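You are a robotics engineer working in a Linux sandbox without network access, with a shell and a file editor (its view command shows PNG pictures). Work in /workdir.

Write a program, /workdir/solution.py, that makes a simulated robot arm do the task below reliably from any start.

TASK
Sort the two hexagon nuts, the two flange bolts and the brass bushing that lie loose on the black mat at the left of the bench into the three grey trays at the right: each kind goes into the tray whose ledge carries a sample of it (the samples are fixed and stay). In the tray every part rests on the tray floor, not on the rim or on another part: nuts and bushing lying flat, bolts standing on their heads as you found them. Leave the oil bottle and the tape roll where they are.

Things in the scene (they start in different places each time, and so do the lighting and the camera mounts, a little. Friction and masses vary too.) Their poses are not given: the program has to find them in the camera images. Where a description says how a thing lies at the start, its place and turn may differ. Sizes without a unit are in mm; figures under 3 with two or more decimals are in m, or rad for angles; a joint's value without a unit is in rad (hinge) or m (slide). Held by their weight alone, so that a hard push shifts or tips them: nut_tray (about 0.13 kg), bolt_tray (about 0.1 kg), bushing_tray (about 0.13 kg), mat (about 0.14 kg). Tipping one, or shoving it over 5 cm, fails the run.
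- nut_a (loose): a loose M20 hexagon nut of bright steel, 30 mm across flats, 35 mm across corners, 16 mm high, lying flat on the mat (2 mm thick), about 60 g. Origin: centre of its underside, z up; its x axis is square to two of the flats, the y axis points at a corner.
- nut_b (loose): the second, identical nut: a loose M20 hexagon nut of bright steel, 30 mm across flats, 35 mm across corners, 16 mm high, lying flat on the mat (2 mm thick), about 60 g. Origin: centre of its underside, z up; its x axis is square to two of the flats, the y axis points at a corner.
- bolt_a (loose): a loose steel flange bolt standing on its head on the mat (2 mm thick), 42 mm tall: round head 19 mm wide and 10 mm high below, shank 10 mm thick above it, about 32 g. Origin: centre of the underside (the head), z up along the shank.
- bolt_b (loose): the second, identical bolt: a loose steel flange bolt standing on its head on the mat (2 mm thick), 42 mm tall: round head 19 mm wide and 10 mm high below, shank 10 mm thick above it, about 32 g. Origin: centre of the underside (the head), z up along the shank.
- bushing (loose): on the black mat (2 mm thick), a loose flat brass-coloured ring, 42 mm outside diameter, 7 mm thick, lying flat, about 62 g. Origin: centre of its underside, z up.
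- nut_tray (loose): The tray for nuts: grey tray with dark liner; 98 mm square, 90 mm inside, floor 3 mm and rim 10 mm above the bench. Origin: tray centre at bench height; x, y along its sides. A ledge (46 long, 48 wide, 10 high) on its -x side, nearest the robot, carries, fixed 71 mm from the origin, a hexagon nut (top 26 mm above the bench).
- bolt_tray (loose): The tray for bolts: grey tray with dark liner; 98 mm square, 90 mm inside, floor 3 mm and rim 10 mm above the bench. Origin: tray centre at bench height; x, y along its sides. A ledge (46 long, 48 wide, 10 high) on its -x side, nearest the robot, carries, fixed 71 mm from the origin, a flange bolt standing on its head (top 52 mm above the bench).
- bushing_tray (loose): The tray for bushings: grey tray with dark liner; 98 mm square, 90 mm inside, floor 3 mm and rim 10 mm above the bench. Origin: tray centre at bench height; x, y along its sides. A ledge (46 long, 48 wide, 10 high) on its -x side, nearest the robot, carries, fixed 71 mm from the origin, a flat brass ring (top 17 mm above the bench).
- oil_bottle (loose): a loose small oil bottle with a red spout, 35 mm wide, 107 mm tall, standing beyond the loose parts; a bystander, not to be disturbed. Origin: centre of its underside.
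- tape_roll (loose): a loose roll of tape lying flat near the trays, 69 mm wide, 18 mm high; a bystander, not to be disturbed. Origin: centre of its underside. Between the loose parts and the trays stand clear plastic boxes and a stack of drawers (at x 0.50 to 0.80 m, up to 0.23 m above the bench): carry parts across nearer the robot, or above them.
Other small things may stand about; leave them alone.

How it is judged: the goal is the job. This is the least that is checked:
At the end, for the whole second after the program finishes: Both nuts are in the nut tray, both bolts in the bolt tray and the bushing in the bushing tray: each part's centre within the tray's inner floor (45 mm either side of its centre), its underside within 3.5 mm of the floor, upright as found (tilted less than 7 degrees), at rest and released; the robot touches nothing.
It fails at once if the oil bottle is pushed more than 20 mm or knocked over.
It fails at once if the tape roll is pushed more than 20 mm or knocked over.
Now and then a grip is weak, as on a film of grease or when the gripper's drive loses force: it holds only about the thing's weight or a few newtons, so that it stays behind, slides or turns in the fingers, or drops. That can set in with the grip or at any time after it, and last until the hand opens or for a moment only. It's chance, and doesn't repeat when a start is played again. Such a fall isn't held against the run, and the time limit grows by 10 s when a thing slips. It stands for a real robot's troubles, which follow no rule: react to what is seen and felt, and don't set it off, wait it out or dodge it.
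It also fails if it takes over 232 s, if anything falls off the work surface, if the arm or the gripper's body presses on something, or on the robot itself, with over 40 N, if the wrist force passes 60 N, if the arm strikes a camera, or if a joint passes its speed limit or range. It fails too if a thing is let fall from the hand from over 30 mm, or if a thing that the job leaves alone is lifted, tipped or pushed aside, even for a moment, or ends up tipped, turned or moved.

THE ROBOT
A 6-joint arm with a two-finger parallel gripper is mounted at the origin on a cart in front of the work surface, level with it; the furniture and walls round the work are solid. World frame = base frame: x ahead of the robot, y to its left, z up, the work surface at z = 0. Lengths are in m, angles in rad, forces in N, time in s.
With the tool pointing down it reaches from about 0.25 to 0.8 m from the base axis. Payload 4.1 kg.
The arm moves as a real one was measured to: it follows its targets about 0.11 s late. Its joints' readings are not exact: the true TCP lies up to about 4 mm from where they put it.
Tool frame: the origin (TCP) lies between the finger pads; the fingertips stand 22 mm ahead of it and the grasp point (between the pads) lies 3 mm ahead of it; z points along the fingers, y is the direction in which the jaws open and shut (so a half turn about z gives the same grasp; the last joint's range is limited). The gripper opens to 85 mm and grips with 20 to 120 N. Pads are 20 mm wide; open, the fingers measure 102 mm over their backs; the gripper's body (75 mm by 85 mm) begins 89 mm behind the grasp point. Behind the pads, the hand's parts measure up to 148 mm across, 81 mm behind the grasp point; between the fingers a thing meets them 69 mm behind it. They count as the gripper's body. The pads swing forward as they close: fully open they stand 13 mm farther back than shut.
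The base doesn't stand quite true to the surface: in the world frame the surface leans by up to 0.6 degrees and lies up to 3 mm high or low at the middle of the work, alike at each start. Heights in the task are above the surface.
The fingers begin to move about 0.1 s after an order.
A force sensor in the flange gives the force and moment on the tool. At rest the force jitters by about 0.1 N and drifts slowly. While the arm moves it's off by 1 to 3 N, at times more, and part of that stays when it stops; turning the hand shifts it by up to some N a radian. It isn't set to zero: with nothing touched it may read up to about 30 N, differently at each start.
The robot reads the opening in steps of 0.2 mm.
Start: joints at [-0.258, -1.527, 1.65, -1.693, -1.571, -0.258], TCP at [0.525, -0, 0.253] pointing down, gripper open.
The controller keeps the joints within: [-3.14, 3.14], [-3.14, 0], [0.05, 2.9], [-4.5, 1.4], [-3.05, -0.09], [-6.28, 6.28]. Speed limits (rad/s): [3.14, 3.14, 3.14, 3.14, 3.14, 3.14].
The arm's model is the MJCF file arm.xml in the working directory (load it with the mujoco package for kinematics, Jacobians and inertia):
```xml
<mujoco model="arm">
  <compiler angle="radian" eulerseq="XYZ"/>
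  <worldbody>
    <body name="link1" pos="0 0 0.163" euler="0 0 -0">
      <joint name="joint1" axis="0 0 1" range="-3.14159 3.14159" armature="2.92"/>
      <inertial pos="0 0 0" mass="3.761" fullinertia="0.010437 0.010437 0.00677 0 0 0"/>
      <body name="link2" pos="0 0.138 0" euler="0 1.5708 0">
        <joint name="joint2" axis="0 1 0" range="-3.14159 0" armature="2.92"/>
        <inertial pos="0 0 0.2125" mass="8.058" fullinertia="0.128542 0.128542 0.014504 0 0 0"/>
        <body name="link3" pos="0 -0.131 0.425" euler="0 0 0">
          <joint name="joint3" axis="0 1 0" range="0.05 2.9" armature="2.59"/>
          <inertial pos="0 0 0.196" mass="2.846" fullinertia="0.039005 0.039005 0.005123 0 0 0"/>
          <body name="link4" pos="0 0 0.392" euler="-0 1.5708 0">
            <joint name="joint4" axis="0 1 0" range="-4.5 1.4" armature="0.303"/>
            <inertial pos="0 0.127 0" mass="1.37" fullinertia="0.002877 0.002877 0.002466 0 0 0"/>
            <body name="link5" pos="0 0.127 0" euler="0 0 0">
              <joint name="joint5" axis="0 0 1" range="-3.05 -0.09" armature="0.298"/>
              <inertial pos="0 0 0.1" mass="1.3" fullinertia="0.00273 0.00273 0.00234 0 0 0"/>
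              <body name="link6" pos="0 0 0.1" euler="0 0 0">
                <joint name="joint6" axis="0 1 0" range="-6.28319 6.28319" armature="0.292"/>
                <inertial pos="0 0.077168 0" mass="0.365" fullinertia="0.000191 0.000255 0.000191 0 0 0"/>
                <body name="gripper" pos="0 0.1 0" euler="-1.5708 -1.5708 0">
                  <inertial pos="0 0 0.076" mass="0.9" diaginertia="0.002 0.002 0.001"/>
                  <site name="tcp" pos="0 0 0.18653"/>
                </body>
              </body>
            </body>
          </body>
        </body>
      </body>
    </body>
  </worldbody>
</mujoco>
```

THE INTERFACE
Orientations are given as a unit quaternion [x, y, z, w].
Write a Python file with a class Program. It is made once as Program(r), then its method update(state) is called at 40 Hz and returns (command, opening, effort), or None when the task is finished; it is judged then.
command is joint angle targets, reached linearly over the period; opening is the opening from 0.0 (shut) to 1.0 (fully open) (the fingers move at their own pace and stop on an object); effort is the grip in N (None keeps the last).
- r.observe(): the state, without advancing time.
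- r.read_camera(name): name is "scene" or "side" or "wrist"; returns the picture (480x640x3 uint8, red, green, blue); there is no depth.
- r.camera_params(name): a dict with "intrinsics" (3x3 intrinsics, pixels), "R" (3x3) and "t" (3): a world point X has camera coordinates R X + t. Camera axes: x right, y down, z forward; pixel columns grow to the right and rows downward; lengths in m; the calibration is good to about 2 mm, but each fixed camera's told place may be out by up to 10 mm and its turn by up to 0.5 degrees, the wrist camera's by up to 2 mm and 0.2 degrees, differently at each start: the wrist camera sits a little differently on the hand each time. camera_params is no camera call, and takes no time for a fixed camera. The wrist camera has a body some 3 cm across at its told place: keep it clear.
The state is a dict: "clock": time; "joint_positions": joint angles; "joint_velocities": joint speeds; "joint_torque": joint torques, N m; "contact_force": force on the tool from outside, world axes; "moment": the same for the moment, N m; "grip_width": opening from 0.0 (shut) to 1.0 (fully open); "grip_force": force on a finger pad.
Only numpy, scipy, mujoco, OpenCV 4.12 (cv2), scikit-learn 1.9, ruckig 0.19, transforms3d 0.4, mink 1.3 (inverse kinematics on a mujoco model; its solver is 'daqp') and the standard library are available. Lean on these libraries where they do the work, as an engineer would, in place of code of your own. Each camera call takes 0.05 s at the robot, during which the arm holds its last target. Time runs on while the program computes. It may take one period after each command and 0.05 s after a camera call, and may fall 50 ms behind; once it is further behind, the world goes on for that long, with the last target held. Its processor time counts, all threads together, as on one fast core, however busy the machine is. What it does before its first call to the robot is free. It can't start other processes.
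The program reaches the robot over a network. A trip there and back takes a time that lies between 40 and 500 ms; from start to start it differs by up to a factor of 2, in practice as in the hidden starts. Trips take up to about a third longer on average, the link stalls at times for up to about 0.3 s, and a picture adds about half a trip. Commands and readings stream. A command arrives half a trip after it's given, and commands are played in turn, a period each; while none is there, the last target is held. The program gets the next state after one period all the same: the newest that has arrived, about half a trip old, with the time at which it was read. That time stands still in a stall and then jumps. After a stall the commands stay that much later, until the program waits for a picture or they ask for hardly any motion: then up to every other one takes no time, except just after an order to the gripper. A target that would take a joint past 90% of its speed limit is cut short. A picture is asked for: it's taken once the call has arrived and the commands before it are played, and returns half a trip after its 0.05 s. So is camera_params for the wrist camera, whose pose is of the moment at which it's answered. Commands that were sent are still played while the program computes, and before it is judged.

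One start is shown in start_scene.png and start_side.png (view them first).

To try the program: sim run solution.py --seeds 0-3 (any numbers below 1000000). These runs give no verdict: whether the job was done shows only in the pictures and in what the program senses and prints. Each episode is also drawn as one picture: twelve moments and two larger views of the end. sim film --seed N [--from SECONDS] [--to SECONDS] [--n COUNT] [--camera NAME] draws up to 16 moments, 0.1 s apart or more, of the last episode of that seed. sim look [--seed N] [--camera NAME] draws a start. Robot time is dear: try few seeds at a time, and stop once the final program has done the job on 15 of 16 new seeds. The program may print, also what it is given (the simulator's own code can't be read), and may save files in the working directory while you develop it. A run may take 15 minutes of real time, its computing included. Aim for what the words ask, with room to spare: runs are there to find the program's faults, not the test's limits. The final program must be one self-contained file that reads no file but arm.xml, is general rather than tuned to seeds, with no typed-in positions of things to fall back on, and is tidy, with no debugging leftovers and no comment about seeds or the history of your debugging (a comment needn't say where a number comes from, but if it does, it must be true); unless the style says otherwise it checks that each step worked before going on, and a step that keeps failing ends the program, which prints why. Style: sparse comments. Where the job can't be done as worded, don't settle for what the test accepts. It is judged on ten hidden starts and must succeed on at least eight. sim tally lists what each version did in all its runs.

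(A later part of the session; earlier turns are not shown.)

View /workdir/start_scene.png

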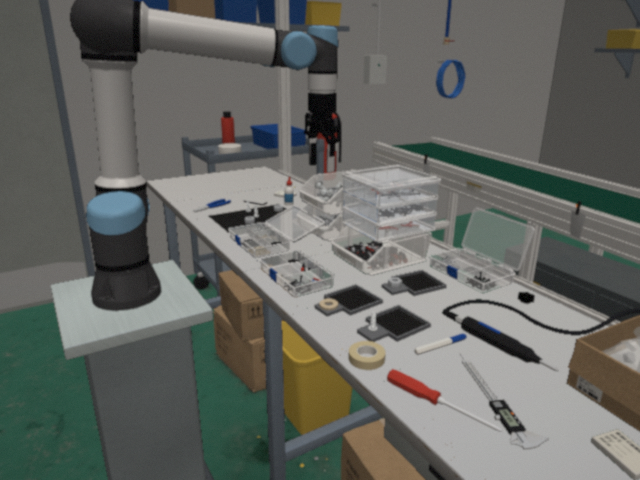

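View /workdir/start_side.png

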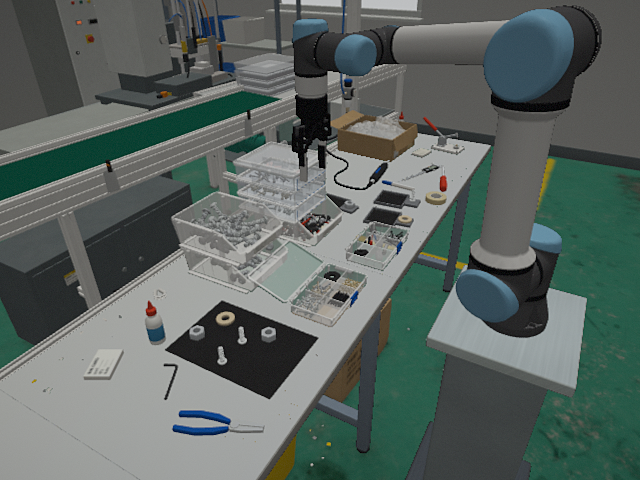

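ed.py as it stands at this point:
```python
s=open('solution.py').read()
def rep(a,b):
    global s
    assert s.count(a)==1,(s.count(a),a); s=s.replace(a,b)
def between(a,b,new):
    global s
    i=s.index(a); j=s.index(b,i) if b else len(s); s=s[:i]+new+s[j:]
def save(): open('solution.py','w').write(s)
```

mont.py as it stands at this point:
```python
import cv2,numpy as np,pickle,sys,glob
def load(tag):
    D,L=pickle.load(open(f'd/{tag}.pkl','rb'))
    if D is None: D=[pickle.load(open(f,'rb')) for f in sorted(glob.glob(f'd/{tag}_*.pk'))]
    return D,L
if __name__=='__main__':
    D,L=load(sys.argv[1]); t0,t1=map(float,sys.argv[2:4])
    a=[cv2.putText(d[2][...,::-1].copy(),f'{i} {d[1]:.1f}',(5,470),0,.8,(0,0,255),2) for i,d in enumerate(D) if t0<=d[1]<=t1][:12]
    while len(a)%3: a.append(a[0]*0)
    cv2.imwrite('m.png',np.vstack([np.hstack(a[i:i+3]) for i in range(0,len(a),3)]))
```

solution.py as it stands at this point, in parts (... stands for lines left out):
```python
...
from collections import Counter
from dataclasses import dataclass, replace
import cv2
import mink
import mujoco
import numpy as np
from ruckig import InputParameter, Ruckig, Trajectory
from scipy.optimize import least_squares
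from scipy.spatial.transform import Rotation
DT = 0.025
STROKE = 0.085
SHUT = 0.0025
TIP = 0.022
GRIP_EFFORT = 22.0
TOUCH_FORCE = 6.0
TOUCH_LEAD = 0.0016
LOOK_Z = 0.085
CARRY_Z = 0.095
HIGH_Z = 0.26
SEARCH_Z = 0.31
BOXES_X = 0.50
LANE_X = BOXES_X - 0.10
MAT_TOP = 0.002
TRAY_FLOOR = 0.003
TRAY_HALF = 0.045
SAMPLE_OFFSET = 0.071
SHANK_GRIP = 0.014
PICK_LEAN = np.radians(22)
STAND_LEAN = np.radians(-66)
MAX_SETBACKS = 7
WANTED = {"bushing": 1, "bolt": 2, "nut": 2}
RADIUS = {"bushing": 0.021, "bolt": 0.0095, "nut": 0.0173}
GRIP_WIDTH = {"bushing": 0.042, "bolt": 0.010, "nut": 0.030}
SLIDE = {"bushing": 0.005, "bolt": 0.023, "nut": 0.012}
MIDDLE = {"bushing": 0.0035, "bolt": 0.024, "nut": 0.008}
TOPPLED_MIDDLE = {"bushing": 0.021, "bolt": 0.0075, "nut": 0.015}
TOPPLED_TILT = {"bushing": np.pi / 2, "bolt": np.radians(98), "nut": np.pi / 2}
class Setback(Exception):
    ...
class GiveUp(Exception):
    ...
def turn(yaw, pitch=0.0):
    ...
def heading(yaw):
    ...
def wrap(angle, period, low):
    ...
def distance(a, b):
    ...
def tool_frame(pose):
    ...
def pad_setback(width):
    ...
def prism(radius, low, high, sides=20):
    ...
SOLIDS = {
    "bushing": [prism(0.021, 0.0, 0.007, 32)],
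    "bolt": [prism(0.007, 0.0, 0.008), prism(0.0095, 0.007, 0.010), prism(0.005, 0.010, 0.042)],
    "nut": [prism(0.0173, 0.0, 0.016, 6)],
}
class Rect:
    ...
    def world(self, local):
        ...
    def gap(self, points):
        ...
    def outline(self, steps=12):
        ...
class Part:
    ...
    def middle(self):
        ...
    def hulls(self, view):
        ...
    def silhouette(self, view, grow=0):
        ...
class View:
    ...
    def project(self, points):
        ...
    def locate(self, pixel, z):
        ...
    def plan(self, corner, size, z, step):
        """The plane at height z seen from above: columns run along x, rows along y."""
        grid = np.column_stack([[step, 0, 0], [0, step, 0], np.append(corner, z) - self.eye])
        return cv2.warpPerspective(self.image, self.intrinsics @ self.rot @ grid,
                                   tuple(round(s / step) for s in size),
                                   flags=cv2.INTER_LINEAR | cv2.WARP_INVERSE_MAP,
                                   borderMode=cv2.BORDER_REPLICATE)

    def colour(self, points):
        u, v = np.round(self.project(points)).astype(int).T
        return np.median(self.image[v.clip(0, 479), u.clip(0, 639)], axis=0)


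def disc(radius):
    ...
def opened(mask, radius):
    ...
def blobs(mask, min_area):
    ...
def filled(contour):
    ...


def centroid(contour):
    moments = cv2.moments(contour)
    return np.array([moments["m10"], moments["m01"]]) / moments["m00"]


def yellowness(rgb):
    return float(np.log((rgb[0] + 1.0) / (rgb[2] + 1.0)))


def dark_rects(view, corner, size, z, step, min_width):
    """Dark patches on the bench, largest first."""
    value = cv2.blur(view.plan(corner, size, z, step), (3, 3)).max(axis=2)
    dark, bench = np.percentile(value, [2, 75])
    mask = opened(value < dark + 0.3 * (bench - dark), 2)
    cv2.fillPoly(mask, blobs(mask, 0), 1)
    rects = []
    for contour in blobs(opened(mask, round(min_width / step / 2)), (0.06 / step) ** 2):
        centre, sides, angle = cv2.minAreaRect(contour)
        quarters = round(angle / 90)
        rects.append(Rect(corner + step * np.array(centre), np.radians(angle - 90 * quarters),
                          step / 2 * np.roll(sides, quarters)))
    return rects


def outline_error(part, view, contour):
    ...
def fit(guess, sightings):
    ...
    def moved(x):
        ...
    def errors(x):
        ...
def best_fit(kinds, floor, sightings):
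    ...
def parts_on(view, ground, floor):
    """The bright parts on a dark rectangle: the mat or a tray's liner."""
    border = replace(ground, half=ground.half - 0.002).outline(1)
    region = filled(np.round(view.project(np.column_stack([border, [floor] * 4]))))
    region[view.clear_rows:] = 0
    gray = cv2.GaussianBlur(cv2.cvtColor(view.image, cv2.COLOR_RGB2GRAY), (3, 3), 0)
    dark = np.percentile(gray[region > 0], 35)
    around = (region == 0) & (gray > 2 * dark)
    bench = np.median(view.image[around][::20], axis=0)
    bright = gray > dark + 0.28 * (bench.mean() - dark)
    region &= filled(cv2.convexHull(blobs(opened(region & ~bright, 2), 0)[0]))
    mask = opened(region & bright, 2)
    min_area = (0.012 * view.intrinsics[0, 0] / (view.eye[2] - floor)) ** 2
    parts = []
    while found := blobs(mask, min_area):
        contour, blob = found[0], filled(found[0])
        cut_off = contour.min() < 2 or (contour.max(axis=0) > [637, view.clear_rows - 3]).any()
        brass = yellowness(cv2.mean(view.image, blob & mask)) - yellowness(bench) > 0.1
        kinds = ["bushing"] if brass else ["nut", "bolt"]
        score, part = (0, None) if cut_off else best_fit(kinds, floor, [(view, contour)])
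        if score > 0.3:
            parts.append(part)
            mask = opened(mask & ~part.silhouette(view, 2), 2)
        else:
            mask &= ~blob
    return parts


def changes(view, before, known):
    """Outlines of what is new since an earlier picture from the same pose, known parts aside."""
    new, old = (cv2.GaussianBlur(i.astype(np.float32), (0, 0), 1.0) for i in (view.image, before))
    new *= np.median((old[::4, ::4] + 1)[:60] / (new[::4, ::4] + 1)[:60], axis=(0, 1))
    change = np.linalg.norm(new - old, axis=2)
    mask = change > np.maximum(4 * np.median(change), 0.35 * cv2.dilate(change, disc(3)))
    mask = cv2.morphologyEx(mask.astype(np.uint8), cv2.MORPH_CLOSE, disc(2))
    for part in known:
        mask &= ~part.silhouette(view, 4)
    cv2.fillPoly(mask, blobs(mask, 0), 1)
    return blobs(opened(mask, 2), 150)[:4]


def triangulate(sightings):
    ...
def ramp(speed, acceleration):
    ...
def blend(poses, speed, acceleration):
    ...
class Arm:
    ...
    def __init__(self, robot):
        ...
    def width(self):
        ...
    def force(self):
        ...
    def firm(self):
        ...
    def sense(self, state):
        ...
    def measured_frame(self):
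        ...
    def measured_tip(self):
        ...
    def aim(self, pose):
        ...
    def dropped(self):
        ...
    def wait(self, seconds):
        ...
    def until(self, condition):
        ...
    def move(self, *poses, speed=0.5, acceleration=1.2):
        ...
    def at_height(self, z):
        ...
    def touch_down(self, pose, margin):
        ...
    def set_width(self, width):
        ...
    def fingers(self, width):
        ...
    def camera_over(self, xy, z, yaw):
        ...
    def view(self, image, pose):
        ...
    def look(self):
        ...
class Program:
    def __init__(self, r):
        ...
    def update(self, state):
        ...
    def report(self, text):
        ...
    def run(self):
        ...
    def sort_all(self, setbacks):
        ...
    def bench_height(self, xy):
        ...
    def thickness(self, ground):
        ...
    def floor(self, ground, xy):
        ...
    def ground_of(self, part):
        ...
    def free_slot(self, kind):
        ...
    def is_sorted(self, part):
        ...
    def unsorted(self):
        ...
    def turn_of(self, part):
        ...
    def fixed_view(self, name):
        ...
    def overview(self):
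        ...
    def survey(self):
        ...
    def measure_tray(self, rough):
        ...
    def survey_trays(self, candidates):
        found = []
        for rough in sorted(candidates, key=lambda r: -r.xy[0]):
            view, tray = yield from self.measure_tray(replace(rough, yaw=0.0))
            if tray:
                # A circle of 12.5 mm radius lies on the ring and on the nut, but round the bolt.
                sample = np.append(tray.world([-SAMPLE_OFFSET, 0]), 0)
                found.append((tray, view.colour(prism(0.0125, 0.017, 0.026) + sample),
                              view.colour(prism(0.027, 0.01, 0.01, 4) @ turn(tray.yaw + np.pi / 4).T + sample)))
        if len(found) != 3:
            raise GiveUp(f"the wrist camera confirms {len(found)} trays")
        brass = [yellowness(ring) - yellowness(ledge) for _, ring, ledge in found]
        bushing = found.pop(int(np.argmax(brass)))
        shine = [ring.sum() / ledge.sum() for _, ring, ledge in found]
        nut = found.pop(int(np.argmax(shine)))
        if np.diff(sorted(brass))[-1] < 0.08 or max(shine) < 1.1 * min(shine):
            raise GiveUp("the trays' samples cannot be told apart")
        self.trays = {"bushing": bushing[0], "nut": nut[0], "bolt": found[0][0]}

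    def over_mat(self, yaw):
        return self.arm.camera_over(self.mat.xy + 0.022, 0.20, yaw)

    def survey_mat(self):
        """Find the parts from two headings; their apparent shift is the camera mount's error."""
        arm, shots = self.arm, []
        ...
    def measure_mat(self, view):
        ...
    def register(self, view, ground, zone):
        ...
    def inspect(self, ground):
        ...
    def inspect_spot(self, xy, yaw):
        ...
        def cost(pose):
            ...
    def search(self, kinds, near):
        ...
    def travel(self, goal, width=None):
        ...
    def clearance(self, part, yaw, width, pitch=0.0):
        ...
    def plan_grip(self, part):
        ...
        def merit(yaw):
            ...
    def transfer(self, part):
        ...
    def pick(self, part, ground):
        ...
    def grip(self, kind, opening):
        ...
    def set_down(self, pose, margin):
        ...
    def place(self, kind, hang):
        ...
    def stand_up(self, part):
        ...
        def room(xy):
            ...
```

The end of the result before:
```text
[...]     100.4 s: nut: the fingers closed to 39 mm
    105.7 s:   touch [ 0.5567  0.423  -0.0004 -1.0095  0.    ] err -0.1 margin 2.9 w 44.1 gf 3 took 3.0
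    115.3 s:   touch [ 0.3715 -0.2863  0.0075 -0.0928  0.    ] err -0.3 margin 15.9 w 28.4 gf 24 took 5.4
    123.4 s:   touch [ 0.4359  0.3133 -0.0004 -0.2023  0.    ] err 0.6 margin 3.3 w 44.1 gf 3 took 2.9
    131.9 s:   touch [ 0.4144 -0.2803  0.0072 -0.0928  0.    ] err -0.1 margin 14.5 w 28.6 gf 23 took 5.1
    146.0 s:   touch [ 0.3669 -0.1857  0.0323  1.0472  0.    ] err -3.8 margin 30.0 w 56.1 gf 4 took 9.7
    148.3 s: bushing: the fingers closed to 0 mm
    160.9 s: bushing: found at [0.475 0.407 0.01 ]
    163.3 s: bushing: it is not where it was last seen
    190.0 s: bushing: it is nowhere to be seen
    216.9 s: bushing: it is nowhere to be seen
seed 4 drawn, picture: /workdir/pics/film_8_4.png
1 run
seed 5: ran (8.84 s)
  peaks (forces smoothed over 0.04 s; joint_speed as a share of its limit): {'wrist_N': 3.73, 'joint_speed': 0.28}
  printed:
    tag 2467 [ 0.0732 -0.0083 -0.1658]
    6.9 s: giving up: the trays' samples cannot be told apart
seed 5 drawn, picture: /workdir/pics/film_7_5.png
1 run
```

```bash
cd /workdir; python3 -c "
from mont import *
A=[pickle.load(open(f,'rb')) for f in sorted(glob.glob('d/12750_*.pk'))]
B=[pickle.load(open(f,'rb')) for f in sorted(glob.glob('d/2467_*.pk'))]
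print([(i,round(a[1])) for i,a in enumerate(A)])
x=B[2:5]+[A[11],A[12]]+[a for a in A if 94<a[1]<97][:1]+[a for a in A if 51<a[1]<62][:2]+[A[7]]
a=[d[2][...,::-1] for d in x]
cv2.imwrite('m.png',np.vstack([np.hstack(a[i:i+3]) for i in range(0,9,3)]))"
```

View /workdir/m.png

```text
[(0, 0), (1, 0), (2, 3), (3, 5), (4, 7), (5, 8), (6, 10), (7, 12), (8, 13), (9, 15), (10, 17), (11, 18), (12, 21), (13, 22), (14, 25), (15, 26), (16, 28), (17, 30), (18, 32), (19, 34), (20, 36), (21, 38), (22, 40), (23, 43), (24, 54), (25, 56), (26, 74), (27, 77), (28, 93), (29, 95), (30, 103), (31, 118), (32, 120), (33, 135), (34, 151), (35, 152), (36, 154), (37, 157), (38, 159), (39, 161), (40, 163), (41, 166), (42, 168), (43, 170), (44, 172), (45, 175), (46, 177), (47, 180), (48, 183), (49, 187), (50, 190), (51, 193), (52, 195), (53, 197), (54, 199), (55, 201), (56, 203), (57, 206), (58, 209), (59, 214), (60, 217), (61, 220), (62, 222), (63, 224), (64, 226), (65, 228), (66, 230)]
```

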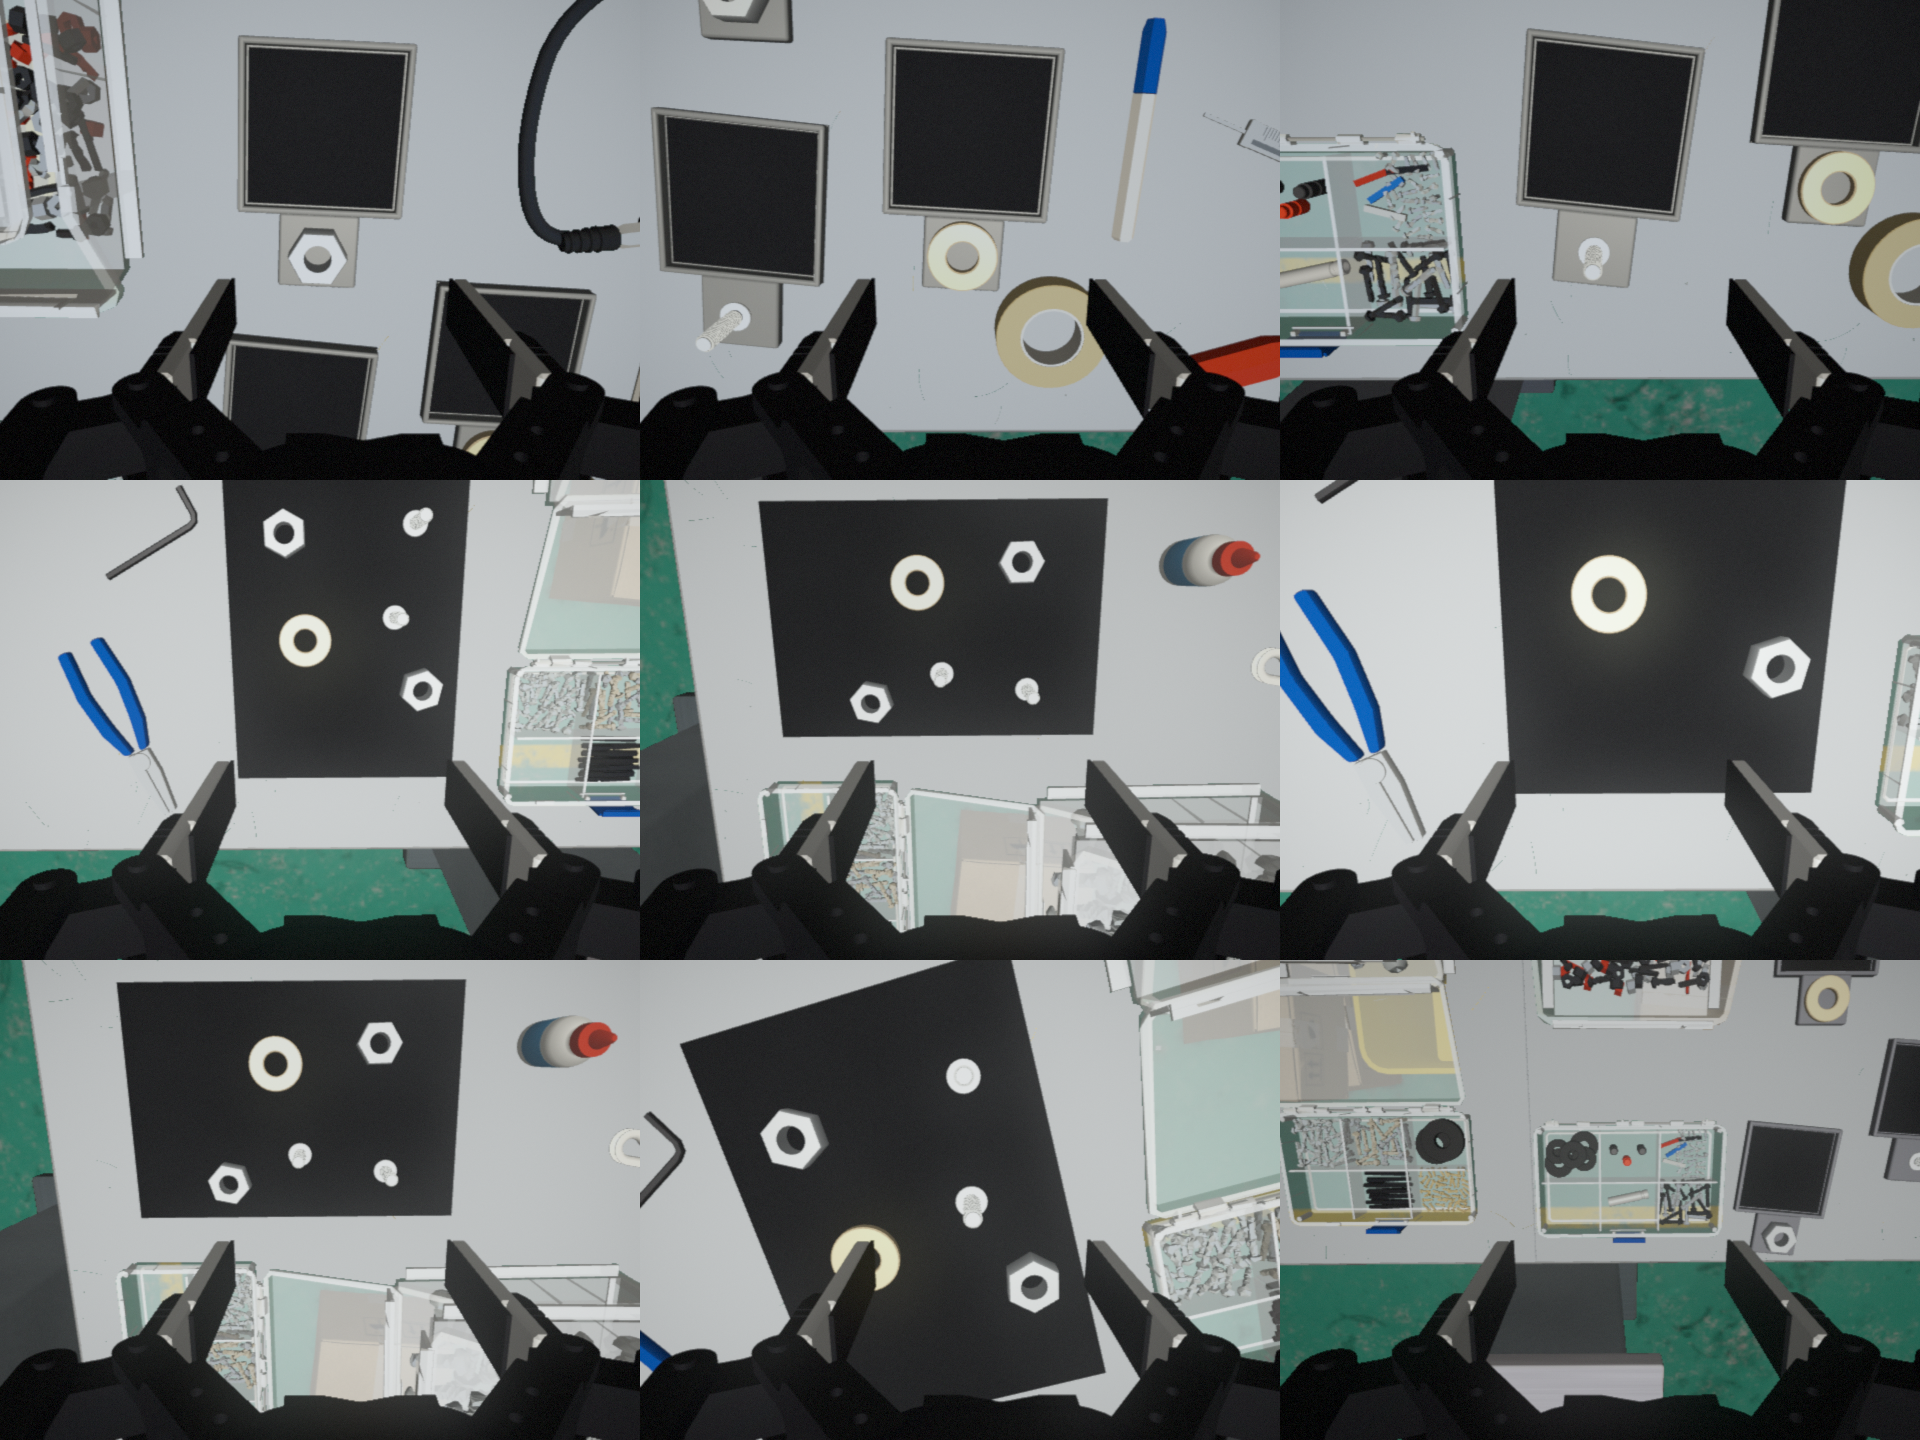

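```bash
cd /workdir; cat > e3.py <<'E'
from ed import *
between("def yellowness(","def dark_rects","")
between("    def colour(self","def disc(","\n")
rep("""        brass = yellowness(cv2.mean(view.image, blob & mask)) - yellowness(bench) > 0.1
        kinds = ["bushing"] if brass else ["nut", "bolt"]
""","")
rep("else best_fit(kinds, floor, [(view, contour)])","else best_fit(WANTED, floor, [(view, contour)])")
rep("""    around = (region == 0) & (gray > 2 * dark)
    bench = np.median(view.image[around][::20], axis=0)
    bright = gray > dark + 0.28 * (bench.mean() - dark)
""","""    bench = np.percentile(gray[:view.clear_rows][region[:view.clear_rows] == 0], 60)
    bright = gray > dark + 0.28 * (bench - dark)
""")
rep("def changes(",'''def sample_likeness(view, tray, bench):
    """For each kind, how clearly its outline shows where the tray's sample stands."""
    step, reach = 0.0005, 0.035
    corner = tray.world([-SAMPLE_OFFSET, 0]) - reach
    angles = np.arange(48) * np.pi / 24
    shifts = np.mgrid[-12:13, -12:13].reshape(2, -1, 1)
    hexagons = [0.015 / np.cos(wrap(angles - a, np.pi / 3, -np.pi / 6)) for a in angles[:8]]
    outlines = {"bushing": (0.017, [0.021]), "bolt": (0.019, [0.0095]), "nut": (0.026, hexagons)}
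    likeness = {}
    for kind, (z, shapes) in outlines.items():
        plan = view.plan(corner, (2 * reach, 2 * reach), bench + z, step).astype(float)
        likeness[kind] = 0.0
        for radius in shapes:
            inner, outer = (np.round((reach + (radius + d) * heading(angles)) / step).astype(int)[:, None]
                            + shifts for d in (-0.001, 0.001))
            contrast = np.linalg.norm(plan[inner[1], inner[0]] - plan[outer[1], outer[0]], axis=2)
            likeness[kind] = max(likeness[kind], np.percentile(contrast, 25, axis=1).max())
    return likeness


def changes(''')
between("                # A circle of 12.5","    def over_mat",'''                found.append((tray, sample_likeness(view, tray, 0.0)))
        if len(found) != 3:
            raise GiveUp(f"the wrist camera confirms {len(found)} trays")
        for kind in ("bushing", "nut", "bolt"):
            found.sort(key=lambda f: f[1][kind])
            self.trays[kind], likeness = found.pop()
            if likeness[kind] < 1.3 * max([6.0] + [f[1][kind] for f in found]):
                raise GiveUp(f"no tray clearly carries a {kind}")

''')
rep("sample_likeness(view, tray, bench)","sample_likeness(view, tray)");rep("sample_likeness(view, tray, 0.0)","sample_likeness(view, tray)");rep("bench + z, step","z, step")
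save()
E
python3 e3.py; cat > t2.py <<'E'
import time,pickle,glob
from solution import *
np.set_printoptions(precision=3,suppress=True,linewidth=150)
def load(tag):
    f=sorted(glob.glob(f'd/{tag}_*.pk'))
    D=[pickle.load(open(x,'rb')) for x in f] if f else pickle.load(open(f'd/{tag}.pkl','rb'))[0]
    return D,[View(d[2],*d[3]) for d in D]
if __name__=='__main__':
  import sys
  for tag in sys.argv[1:]:
    D,V=load(tag); print(tag)
    P=Program.__new__(Program); P.fixed_view=lambda n:V[1] if n=='scene' else V[0]
    tr=P.overview()
    for v,r in zip(V[2:5],sorted(tr,key=lambda r:-r.xy[0])):
        t=dark_rects(v,r.xy-.09,(.18,.18),.003,.0005,.004)[0]; print('  ',r.half,t.half,round(distance(t.xy,r.xy),3),{k:round(x) for k,x in sample_likeness(v,t).items()})
    if len(V)>12:
        P.measure_mat(V[12]); t=time.time()
        import solution; bf=solution.best_fit; sc=[]
        def spy(*a): r=bf(*a); sc.append(round(r[0],2)); return r
        solution.best_fit=spy
        print('  ',P.mat.half,[p.kind+'*'*p.toppled for p in parts_on(V[12],P.mat,.002)],sc,round(time.time()-t,2)); solution.best_fit=bf
E
python3 t2.py 1605 422 5113 12750 2467
cat > t3.py <<'E'
from t2 import *
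o=[]
for tag,js in ((12750,(14,15,16,18,22,35)),(5113,(18,20,21))):
  D,V=load(tag)
  for j in js:
    for i in range(5,11):
        if np.abs(D[i][4]-D[j][4]).max()<1e-3:
            new, old = (cv2.GaussianBlur(x.astype(np.float32), (0, 0), 1.0) for x in (V[j].image, V[i].image))
            g=np.median((old[::4, ::4] + 1)[:60] / (new[::4, ::4] + 1)[:60], axis=(0, 1)); new*=g
            print(j,i,g,np.median(np.linalg.norm(new-old,axis=2)))
            im=np.clip(128+6*(new-old),0,255).astype('u1')
            cv2.polylines(im,changes(V[j],V[i].image,[]),True,(0,0,255)); o.append(im)
while len(o)%3:o.append(o[0]*0)
cv2.imwrite('m.png',np.vstack([np.hstack(o[i:i+3]) for i in range(0,len(o),3)]))
E
python3 t3.py
```

View /workdir/m.png

```text
1605
   [0.044 0.044] [0.044 0.044] 0.01 {'bushing': 2, 'bolt': 83, 'nut': 2}
   [0.045 0.044] [0.044 0.044] 0.009 {'bushing': 4, 'bolt': 34, 'nut': 70}
   [0.044 0.043] [0.044 0.044] 0.009 {'bushing': 74, 'bolt': 73, 'nut': 3}
   [0.133 0.094] ['bushing', 'nut', 'nut', 'bolt', 'bolt'] [0.99, 1.0, 0.96, 0.97, 0.97] 0.1
422
   [0.044 0.049] [0.044 0.044] 0.01 {'bushing': 76, 'bolt': 79, 'nut': 3}
   [0.044 0.049] [0.045 0.044] 0.009 {'bushing': 2, 'bolt': 93, 'nut': 3}
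   [0.044 0.05 ] [0.044 0.044] 0.01 {'bushing': 4, 'bolt': 27, 'nut': 78}
   [0.134 0.092] ['bushing', 'nut', 'nut', 'bolt', 'bolt'] [1.0, 0.93, 0.99, 0.96, 0.97] 0.1
5113
   [0.045 0.049] [0.044 0.044] 0.006 {'bushing': 2, 'bolt': 84, 'nut': 3}
   [0.043 0.043] [0.044 0.044] 0.004 {'bushing': 4, 'bolt': 37, 'nut': 85}
   [0.044 0.048] [0.044 0.044] 0.005 {'bushing': 71, 'bolt': 69, 'nut': 4}
   [0.134 0.094] ['bushing', 'nut', 'nut', 'bolt', 'bolt'] [1.0, 1.0, 0.99, 0.95, 0.95] 0.11
12750
   [0.045 0.049] [0.044 0.044] 0.005 {'bushing': 70, 'bolt': 81, 'nut': 3}
   [0.045 0.05 ] [0.044 0.044] 0.004 {'bushing': 2, 'bolt': 79, 'nut': 2}
   [0.046 0.05 ] [0.044 0.044] 0.006 {'bushing': 3, 'bolt': 29, 'nut': 95}
   [0.133 0.093] ['bushing', 'nut', 'nut', 'bolt', 'bolt'] [0.99, 1.0, 0.99, 0.96, 0.98] 0.09
2467
   [0.042 0.042] [0.044 0.044] 0.003 {'bushing': 3, 'bolt': 30, 'nut': 89}
   [0.043 0.043] [0.044 0.044] 0.005 {'bushing': 66, 'bolt': 67, 'nut': 3}
   [0.044 0.043] [0.044 0.044] 0.005 {'bushing': 2, 'bolt': 71, 'nut': 3}
14 10 [1. 1. 1.] 0.55143034
15 9 [1. 1. 1.] 0.61455244
16 8 [1. 1. 1.] 0.6768647
18 6 [1. 1. 1.] 0.6113454
18 7 [1. 1. 1.] 0.59560454
20 8 [1. 1. 1.] 0.62013507
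21 9 [0.99  0.991 0.99 ] 0.62756747
```

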